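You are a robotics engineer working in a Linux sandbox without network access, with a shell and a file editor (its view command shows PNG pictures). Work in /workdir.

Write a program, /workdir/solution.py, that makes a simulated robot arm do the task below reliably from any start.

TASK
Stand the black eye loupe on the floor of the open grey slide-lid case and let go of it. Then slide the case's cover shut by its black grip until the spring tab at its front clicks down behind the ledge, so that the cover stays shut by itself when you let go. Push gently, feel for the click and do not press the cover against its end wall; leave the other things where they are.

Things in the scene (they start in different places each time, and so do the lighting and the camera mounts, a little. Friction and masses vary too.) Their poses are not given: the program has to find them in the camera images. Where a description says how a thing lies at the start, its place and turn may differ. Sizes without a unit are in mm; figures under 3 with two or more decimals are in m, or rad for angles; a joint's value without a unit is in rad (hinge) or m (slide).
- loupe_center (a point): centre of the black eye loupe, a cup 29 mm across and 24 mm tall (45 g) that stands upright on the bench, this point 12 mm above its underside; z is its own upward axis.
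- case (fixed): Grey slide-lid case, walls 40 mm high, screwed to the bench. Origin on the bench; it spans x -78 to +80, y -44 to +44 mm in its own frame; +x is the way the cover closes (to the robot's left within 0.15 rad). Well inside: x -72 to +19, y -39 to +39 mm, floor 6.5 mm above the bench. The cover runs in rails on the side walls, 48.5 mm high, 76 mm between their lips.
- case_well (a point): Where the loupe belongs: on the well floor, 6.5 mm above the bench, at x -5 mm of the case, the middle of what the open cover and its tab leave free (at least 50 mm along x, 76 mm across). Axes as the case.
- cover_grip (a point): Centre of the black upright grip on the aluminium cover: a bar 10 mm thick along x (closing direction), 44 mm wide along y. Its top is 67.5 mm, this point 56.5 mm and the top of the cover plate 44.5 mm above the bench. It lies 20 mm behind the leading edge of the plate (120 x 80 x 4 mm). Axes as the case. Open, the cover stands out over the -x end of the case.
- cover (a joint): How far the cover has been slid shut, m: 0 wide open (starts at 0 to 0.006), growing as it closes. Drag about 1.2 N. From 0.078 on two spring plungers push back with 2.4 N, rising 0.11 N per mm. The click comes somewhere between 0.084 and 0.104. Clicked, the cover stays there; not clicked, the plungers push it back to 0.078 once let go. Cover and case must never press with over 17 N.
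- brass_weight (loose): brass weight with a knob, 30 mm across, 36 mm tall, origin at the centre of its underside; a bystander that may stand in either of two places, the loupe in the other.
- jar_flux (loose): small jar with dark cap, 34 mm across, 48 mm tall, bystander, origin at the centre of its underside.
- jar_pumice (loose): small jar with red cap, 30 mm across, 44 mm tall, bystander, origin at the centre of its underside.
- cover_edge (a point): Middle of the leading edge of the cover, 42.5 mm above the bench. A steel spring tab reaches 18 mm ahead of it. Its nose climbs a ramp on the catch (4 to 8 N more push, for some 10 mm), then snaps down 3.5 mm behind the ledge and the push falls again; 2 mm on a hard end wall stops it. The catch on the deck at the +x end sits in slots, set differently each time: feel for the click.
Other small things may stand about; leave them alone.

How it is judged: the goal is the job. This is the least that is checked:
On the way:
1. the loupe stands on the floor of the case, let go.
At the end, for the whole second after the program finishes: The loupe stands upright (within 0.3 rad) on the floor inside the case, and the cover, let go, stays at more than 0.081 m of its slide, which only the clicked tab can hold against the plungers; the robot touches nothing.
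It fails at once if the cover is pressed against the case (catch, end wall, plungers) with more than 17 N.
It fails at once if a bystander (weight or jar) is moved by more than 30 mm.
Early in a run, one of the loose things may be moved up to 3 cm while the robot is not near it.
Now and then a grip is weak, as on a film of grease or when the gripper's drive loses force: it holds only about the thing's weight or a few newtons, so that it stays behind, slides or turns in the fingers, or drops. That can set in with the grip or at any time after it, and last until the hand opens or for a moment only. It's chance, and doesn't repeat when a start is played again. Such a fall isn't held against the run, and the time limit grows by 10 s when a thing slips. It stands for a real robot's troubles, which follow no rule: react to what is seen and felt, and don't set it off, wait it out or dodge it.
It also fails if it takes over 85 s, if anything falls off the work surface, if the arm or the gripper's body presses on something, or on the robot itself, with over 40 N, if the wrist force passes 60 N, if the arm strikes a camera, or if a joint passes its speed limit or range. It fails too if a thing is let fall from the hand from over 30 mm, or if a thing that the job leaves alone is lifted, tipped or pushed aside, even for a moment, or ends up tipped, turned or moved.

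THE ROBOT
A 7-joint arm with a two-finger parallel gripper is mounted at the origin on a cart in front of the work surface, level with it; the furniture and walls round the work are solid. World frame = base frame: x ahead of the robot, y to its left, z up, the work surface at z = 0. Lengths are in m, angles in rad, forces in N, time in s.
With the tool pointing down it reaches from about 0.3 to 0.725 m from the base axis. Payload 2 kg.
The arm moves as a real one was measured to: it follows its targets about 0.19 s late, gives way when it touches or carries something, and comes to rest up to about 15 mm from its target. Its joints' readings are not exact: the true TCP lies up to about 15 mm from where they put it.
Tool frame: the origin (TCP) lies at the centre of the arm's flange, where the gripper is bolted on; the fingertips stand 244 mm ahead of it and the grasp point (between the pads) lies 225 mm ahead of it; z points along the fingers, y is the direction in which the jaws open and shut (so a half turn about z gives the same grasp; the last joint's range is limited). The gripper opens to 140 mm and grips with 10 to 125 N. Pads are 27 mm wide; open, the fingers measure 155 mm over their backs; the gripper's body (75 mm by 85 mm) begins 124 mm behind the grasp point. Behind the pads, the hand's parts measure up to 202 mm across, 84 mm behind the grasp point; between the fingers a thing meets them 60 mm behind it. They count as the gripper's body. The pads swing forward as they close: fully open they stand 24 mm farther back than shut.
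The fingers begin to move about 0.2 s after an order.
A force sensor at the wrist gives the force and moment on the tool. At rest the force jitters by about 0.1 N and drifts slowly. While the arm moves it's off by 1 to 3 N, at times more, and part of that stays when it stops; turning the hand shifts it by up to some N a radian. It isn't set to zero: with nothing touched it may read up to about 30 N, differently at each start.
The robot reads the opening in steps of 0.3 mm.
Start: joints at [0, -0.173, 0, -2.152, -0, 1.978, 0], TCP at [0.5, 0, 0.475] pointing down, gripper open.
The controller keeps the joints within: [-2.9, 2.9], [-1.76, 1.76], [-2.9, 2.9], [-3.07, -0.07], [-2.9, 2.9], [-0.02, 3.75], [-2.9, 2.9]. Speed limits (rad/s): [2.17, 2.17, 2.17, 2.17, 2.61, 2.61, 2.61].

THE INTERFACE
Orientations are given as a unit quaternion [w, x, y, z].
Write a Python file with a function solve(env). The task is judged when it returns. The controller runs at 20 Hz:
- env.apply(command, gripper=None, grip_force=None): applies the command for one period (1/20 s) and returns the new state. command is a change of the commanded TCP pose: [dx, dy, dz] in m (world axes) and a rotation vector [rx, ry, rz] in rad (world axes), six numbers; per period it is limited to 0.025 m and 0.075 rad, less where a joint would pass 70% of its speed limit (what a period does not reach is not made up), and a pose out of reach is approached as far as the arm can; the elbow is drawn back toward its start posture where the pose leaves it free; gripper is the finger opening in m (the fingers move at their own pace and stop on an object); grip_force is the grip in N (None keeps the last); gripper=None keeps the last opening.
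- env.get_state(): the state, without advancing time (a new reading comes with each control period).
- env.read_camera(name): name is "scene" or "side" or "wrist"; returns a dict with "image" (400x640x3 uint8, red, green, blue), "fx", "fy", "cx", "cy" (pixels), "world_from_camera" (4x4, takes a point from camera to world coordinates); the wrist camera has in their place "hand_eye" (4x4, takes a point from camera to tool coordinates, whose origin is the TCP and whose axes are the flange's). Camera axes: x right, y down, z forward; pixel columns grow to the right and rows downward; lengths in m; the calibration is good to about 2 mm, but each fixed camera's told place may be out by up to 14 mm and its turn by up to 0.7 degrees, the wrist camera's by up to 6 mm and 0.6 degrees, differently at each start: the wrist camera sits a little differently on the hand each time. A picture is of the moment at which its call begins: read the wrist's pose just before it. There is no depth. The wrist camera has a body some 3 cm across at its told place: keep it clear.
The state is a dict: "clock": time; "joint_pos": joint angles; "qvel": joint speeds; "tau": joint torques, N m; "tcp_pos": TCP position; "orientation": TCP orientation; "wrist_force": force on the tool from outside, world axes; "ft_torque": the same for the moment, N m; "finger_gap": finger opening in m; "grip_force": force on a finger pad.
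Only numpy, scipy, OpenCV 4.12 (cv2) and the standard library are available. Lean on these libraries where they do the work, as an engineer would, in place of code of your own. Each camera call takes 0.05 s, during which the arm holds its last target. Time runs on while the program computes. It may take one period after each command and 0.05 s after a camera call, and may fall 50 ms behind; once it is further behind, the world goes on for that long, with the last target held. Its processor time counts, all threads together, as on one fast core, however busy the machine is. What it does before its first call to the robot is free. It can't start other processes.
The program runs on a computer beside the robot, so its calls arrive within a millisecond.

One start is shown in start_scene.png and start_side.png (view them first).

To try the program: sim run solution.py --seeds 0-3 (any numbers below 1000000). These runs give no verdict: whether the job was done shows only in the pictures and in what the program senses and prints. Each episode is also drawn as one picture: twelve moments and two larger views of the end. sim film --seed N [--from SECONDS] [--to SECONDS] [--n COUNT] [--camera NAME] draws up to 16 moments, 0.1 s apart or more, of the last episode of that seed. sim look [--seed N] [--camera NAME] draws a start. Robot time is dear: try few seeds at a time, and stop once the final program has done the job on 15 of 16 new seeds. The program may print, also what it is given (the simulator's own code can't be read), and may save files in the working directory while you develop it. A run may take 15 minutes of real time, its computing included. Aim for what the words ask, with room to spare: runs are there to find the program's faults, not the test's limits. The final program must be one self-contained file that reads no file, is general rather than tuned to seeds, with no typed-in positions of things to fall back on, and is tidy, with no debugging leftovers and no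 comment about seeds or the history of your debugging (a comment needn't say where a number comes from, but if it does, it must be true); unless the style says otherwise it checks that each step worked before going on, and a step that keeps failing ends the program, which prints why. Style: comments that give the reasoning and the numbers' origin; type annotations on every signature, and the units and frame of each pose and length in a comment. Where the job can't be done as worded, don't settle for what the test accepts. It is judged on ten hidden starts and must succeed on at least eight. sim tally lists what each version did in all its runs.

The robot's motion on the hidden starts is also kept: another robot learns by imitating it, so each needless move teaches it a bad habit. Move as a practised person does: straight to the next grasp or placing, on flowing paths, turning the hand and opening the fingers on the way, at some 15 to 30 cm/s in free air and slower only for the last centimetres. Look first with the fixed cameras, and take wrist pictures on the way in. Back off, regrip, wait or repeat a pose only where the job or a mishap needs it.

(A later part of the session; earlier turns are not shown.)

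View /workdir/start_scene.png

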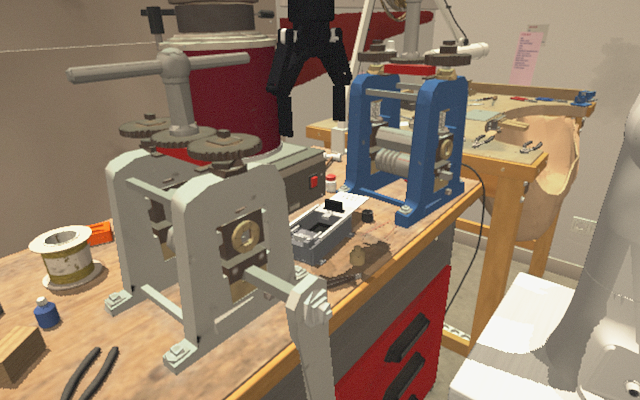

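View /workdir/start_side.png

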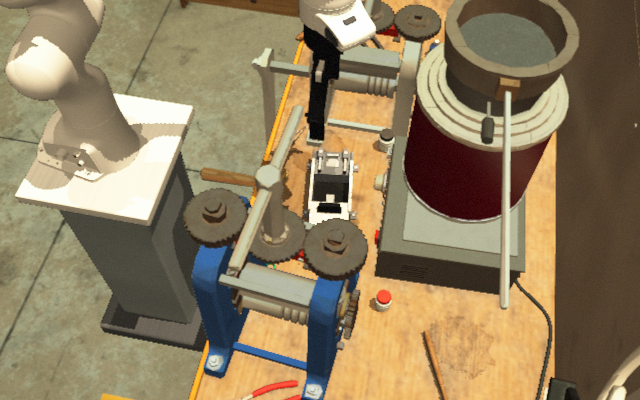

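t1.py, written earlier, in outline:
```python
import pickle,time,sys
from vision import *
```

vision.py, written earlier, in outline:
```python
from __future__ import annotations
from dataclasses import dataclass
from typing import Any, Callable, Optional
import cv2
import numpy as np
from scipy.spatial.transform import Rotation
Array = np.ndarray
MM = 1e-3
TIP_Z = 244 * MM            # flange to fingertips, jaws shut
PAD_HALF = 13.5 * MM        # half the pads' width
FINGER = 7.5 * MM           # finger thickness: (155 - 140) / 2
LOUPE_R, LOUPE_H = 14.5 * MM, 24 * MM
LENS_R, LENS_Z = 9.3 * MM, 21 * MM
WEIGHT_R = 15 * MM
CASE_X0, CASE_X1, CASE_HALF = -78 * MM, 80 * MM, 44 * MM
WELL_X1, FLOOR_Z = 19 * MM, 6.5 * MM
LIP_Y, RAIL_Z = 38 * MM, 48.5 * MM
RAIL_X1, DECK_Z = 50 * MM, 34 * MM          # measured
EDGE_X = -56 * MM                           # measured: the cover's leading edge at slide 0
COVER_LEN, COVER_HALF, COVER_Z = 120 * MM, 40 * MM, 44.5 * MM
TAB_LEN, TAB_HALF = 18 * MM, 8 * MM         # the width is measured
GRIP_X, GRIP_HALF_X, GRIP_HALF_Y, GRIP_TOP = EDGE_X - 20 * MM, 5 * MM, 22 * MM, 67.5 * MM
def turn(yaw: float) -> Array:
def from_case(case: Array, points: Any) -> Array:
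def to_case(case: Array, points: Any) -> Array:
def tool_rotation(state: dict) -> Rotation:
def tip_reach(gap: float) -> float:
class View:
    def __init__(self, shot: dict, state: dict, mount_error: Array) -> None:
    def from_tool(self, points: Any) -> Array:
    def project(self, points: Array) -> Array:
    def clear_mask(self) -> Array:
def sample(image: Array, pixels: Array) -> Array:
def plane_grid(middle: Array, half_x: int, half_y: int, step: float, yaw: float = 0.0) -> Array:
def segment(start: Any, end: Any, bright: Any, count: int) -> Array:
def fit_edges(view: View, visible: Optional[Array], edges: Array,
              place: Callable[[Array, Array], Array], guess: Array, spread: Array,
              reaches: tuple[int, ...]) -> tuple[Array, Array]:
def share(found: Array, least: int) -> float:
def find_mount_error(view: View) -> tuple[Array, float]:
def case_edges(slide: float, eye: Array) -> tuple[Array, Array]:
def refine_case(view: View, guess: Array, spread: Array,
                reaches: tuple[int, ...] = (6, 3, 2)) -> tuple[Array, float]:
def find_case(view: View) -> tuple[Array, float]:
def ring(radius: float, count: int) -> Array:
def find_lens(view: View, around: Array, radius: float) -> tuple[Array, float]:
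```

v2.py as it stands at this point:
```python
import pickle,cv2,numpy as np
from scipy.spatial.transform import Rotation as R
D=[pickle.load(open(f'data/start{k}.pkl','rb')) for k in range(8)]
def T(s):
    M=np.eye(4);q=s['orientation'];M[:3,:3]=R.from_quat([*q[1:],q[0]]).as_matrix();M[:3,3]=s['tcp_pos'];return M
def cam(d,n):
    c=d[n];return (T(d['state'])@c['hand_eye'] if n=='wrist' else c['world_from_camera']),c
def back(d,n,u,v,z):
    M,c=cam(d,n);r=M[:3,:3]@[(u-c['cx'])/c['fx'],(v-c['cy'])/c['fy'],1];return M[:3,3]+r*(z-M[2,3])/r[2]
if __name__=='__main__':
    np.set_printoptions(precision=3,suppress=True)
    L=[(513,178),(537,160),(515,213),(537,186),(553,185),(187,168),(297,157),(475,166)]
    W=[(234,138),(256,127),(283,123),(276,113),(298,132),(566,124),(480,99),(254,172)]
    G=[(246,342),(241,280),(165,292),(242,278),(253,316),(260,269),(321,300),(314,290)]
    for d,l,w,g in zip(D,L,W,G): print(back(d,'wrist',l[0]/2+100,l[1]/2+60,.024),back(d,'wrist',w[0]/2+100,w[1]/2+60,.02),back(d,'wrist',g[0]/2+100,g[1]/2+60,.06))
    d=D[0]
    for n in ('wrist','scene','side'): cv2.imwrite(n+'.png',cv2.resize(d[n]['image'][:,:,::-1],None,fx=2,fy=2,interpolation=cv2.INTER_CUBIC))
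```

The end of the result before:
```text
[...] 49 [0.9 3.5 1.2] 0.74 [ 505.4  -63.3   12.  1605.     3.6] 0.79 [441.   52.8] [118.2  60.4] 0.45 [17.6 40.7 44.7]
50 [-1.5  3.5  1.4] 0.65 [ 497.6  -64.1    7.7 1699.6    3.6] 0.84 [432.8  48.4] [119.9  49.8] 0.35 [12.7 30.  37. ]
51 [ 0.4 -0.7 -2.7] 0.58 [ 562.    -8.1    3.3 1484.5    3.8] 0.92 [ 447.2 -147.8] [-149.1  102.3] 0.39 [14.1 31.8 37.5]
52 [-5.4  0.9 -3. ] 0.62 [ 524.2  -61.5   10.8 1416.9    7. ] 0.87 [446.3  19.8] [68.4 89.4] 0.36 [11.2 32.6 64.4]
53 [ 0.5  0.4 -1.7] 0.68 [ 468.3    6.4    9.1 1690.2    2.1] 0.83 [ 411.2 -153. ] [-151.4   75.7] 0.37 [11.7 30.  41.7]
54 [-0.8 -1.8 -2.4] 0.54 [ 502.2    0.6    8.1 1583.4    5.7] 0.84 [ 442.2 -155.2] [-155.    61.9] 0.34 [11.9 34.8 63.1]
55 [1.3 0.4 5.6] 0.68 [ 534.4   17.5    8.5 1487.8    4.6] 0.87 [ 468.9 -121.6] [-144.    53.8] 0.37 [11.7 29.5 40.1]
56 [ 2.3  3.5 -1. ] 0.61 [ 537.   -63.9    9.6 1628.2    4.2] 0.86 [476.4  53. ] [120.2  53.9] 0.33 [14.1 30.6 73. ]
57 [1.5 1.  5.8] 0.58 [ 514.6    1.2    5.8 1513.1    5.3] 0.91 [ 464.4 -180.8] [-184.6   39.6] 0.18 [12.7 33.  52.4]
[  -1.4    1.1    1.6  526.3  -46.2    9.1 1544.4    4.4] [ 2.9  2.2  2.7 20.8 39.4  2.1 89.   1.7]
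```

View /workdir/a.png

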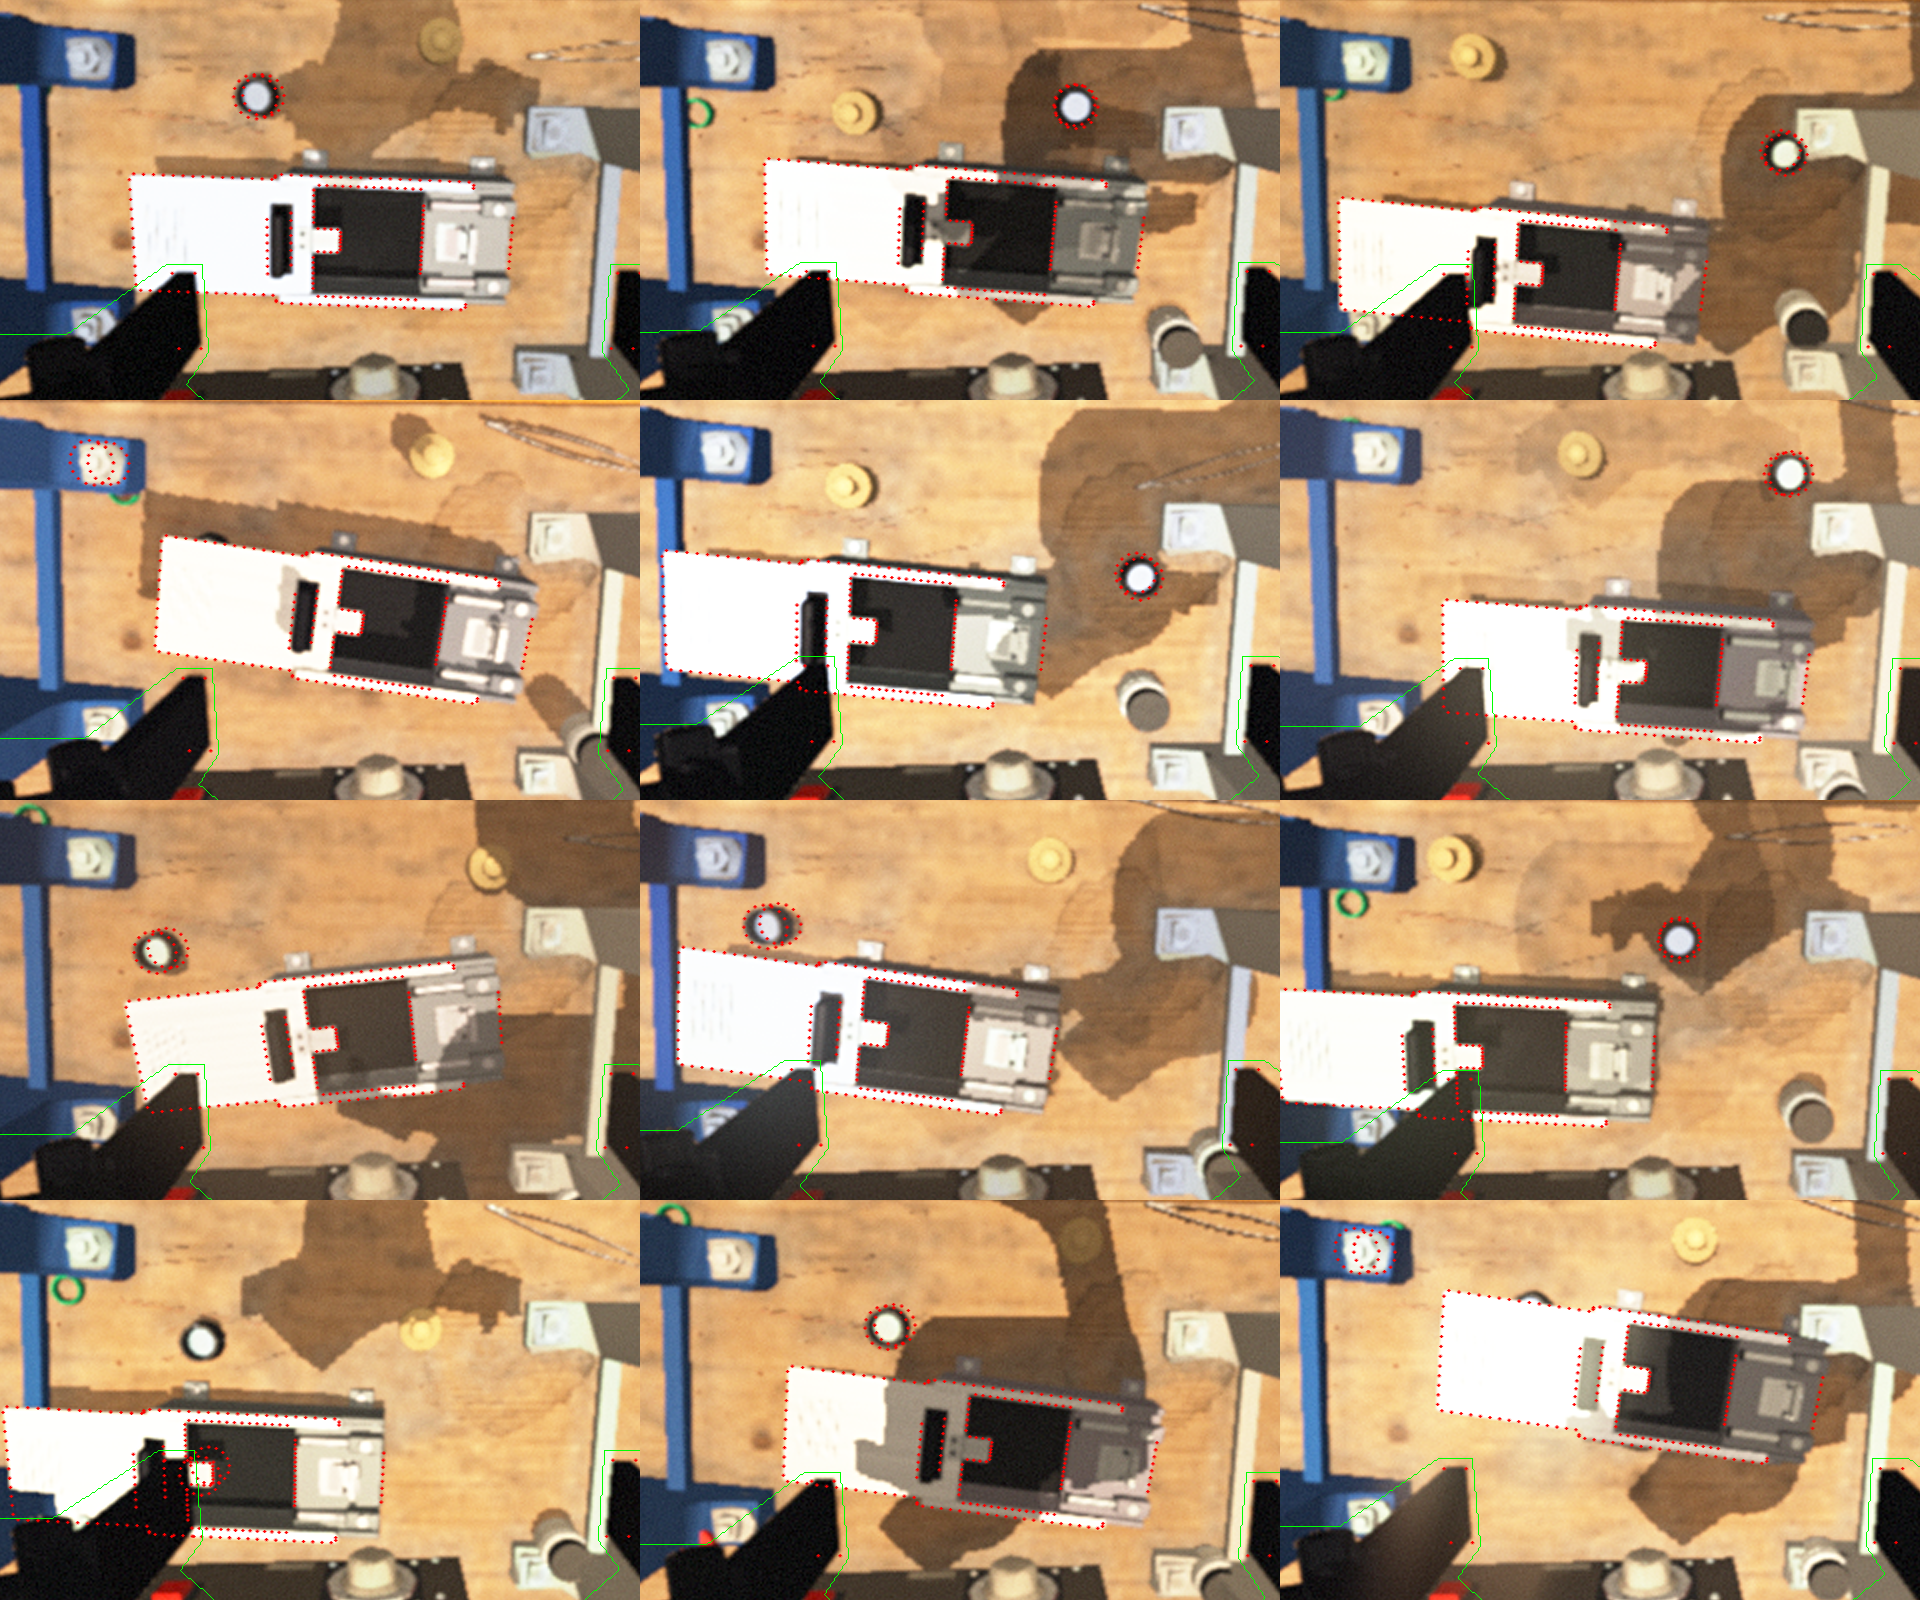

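```bash
cd /workdir; cat > t2.py <<'E'
from t1 import *
import vision
log,pics,sc,sd=pickle.load(open('data/p1.pkl','rb'))
st,sh=pics[0];e,g=find_mount_error(View(sh,st,np.zeros(3)));c,q=find_case(View(sh,st,e));l,_=find_lens(View(sh,st,e),np.array([.5,0,c[2]]),.25)
ims=[]
for k,(st,sh) in enumerate(pics):
    v=View(sh,st,e);c2,q=refine_case(v,c,np.array([.005,.005,.005,.03,.003]),(8,4,3,2));l2,s=find_lens(v,np.array([*l[:2],c2[2]]),.04)
    print(k,st['tcp_pos']*1e3,round(st['finger_gap']*1e3),c2*1e3,round(q,2),l2*1e3,to_case(c2,l2)*1e3,round(s,2),find_mount_error(View(sh,st,np.zeros(3)))[0]*1e3)
    if k in(0,15):
        im=draw(v,c2,l2,6);ims.append(im[200*6:290*6,180*6:450*6])
cv2.imwrite('a.png',np.vstack(ims))
E
python3 t2.py
```

View /workdir/a.png

```text
0 [500.2   0.  475.6] 140 [ 547.6  -54.8    8.4 1705.8    2.5] 0.96 [451.7  53.8   8.4] [120.5  80.4   0. ] 0.44 [-4.  -2.7  2.6]
1 [500.2  -0.  475.6] 140 [ 547.6  -54.8    8.3 1705.6    2.5] 0.95 [451.7  53.8   8.3] [120.5  80.5  -0. ] 0.44 [-4.  -2.7  2.5]
2 [500.2  -0.  475.6] 80 [ 547.9  -55.     7.3 1704.9    2.9] 0.9 [451.7  53.9   7.3] [120.8  80.7   0. ] 0.44 [-4.2 -2.7  1.3]
3 [500.2   0.  475.6] 60 [ 547.6  -54.8    8.2 1705.4    2.8] 0.87 [451.7  53.8   8.2] [120.6  80.5   0. ] 0.44 [-3.7 -2.7  2. ]
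4 [500.2   0.  475.6] 60 [ 547.6  -55.     8.3 1705.4    3. ] 0.87 [451.7  53.8   8.3] [120.7  80.5  -0. ] 0.44 [-3.6 -2.7  2.8]
5 [500.2  -0.  475.6] 60 [ 547.6  -54.9    8.1 1705.5    3. ] 0.87 [451.7  53.8   8.1] [120.6  80.4   0. ] 0.44 [-3.6 -2.7  2.5]
6 [500.2   0.  475.6] 60 [ 547.6  -54.9    8.3 1705.2    3. ] 0.88 [451.7  53.8   8.3] [120.6  80.5  -0. ] 0.44 [-3.6 -2.7  2.6]
7 [500.2   0.  475.6] 60 [ 547.6  -54.9    8.3 1705.6    2.9] 0.86 [451.7  53.8   8.3] [120.6  80.4  -0. ] 0.45 [-3.6 -2.7  2.5]
8 [499.7   0.4 472.9] 60 [ 547.5  -54.8    8.5 1706.2    2.8] 0.87 [451.6  53.6   8.5] [120.3  80.4  -0. ] 0.43 [-3.7 -2.7  2.3]
9 [493.8  12.1 444. ] 60 [ 547.4  -53.9    8.5 1708.1    2.5] 0.9 [451.4  53.9   8.5] [119.9  80.4  -0. ] 0.46 [-3.5 -2.8  3.1]
10 [483.4  25.9 404. ] 60 [ 547.9  -52.2    6.  1709.1    1.4] 0.89 [451.5  54.9   6. ] [119.4  80.7   0. ] 0.45 [-3.6 -2.6  3. ]
11 [474.3  37.  371.5] 60 [ 548.6  -50.9    3.4 1708.7    1. ] 0.88 [452.   56.5   3.4] [119.7  81.   -0. ] 0.44 [-3.8 -2.7  2.3]
12 [471.6  40.  362.3] 60 [ 548.8  -50.6    2.7 1707.6    0.7] 0.89 [452.   56.9   2.7] [119.7  81.2  -0. ] 0.43 [-3.6 -2.7  2.5]
13 [471.7  40.  362.3] 60 [ 548.7  -50.5    3.  1708.5    0.7] 0.89 [452.   56.8   3. ] [119.6  81.    0. ] 0.41 [-3.9 -2.8  2.1]
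14 [471.7  40.  362.3] 60 [ 548.7  -50.5    3.1 1708.8    0.7] 0.88 [452.   56.8   3.1] [119.5  81.   -0. ] 0.4 [-3.9 -2.7  2. ]
15 [461.6  47.2 299.4] 60 [ 547.4  -48.7    3.8 1709.6    0.6] 0.94 [450.9  57.8   3.8] [118.9  80.9  -0. ] 0.5 [-3.9 -2.6  1.8]
16 [537.4 -48.6 339. ] 30 [ 547.5  -51.6    1.7 1707.2   -0.1] 0.92 [432.9  13.5   1.7] [ 80.1 104.7   0. ] -0.0 [-3.5 -2.8  3.2]
17 [537.4 -48.8 334.8] 0 [ 547.4  -51.5    1.4 1707.4   -0.1] 0.98 [424.3  30.5   1.4] [ 98.  110.7  -0. ] -0.0 [-5.4 -2.6 -3.2]
18 [536.8 -88.1 334.8] 0 [ 546.9  -52.1    0.9 1706.8   -0.3] 0.89 [468.8  90.5   0.9] [151.9  58.    0. ] 0.07 [12.4  2.3 -0.5]
19 [541.4 -53.1 334.8] 0 [ 547.4  -51.6    1.3 1707.3   -0.1] 0.99 [450.5  73.2   1.3] [136.8  79.    0. ] -0.0 [-4.9 -2.7 -1.9]
20 [541.5 -52.4 334.8] 50 [ 547.1  -51.7    2.  1707.2    0. ] 0.93 [414.1  59.2   2. ] [128.  116.7   0. ] 0.01 [-3.6 -2.7  2.3]
21 [541.6 -55.5 335.4] 50 [ 546.6  -56.2    3.6 1711.8    5.3] 0.81 [472.5  43.3   3.6] [108.9  59.4  -0. ] 0.44 [-3.4 -2.7  3.4]
22 [542.3 -59.2 340.1] 50 [ 546.9  -51.6    2.  1708.4    1. ] 0.92 [473.2  46.4   2. ] [107.2  59.6  -0. ] 0.5 [ 4.7 -1.9  0.2]
23 [542.1 -61.2 343.3] 50 [ 547.4  -51.8   -0.3 1700.2    0.9] 0.96 [474.7  47.4  -0.3] [107.8  59.4   0. ] 0.5 [-4.7 -2.8 -0.2]
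24 [542.1 -61.2 343.5] 50 [ 547.5  -52.    -0.7 1702.2    0.8] 0.97 [474.8  47.4  -0.7] [108.1  59.   -0. ] 0.5 [-3.9 -2.7  2. ]
25 [542.1 -61.2 343.5] 50 [ 547.5  -51.9   -0.7 1702.9    0.8] 0.95 [474.8  47.5  -0.7] [108.1  59.   -0. ] 0.5 [-4.  -2.6  2. ]
```

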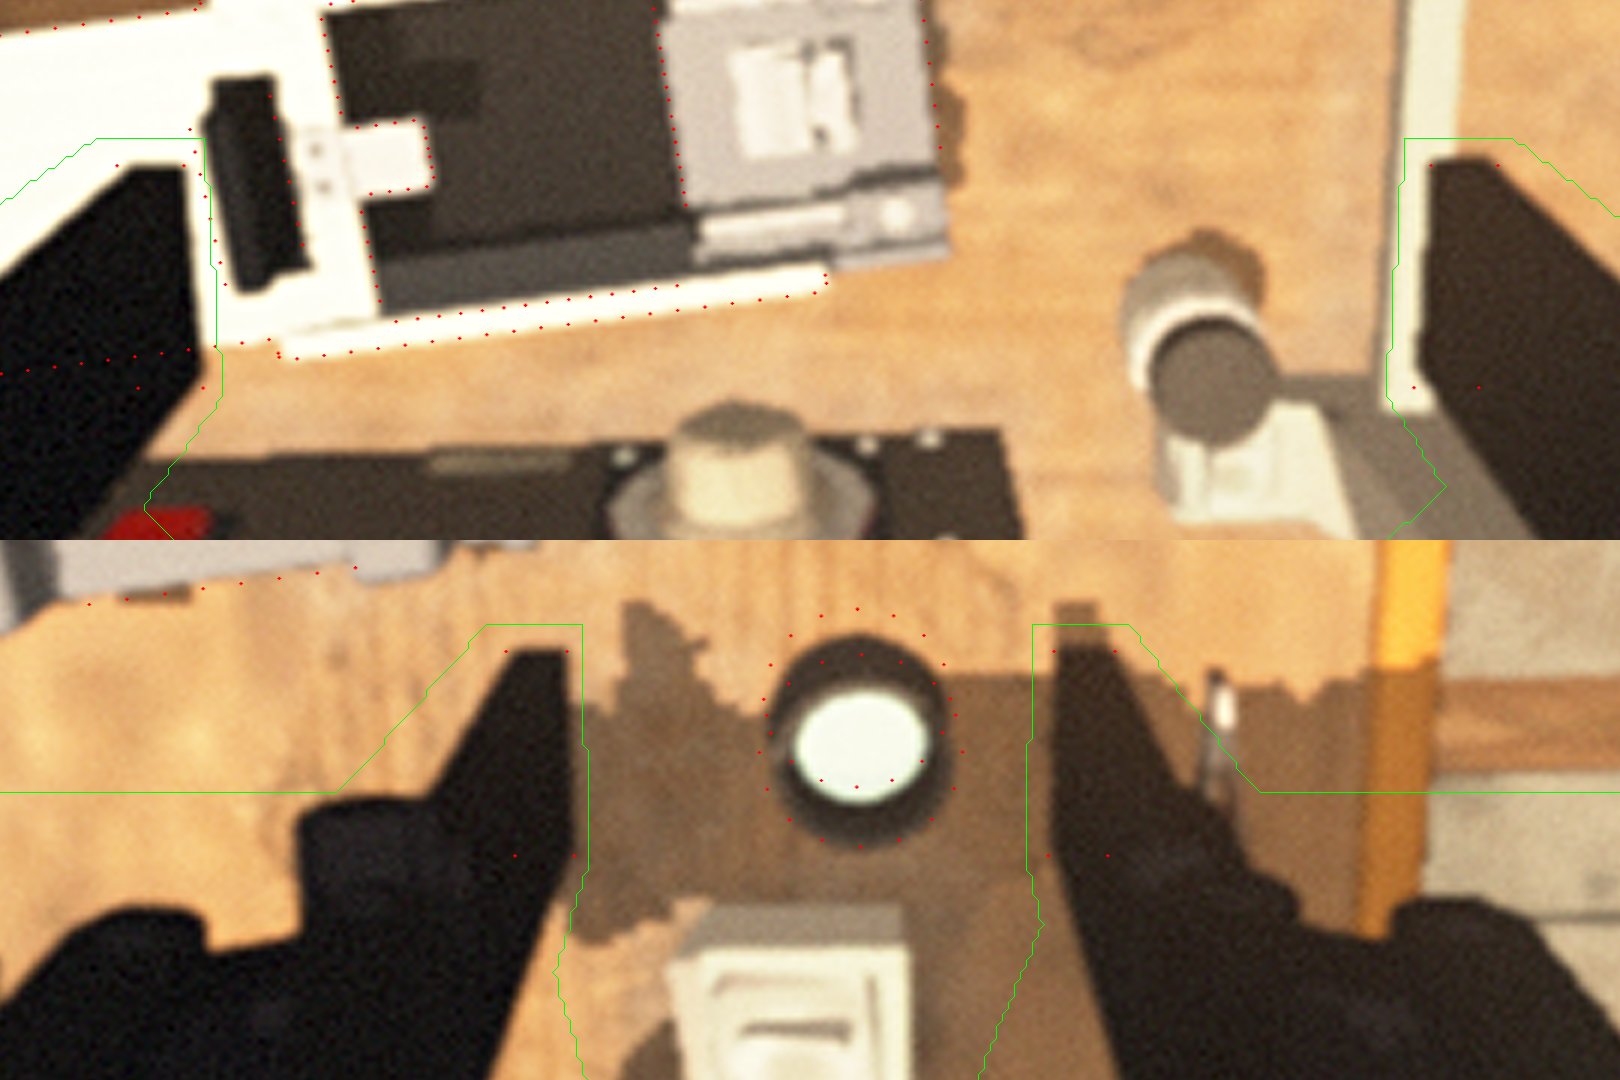

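```bash
cd /workdir; cat > v7.py <<'E'
from v2 import *
log,pics,sc,sd=pickle.load(open('data/p1.pkl','rb'))
cv2.imwrite('a.png',np.vstack([cv2.resize(c['image'][:300,:,::-1],None,fx=2,fy=2,interpolation=cv2.INTER_CUBIC) for c in (sc,sd)]))
E
python3 v7.py; sim film --seed 1 --from 3 --to 6 --n 6 --camera side
```

View /workdir/a.png

View /workdir/pics/film_9_1.png

```text
picture: /workdir/pics/part_0_1.png
```

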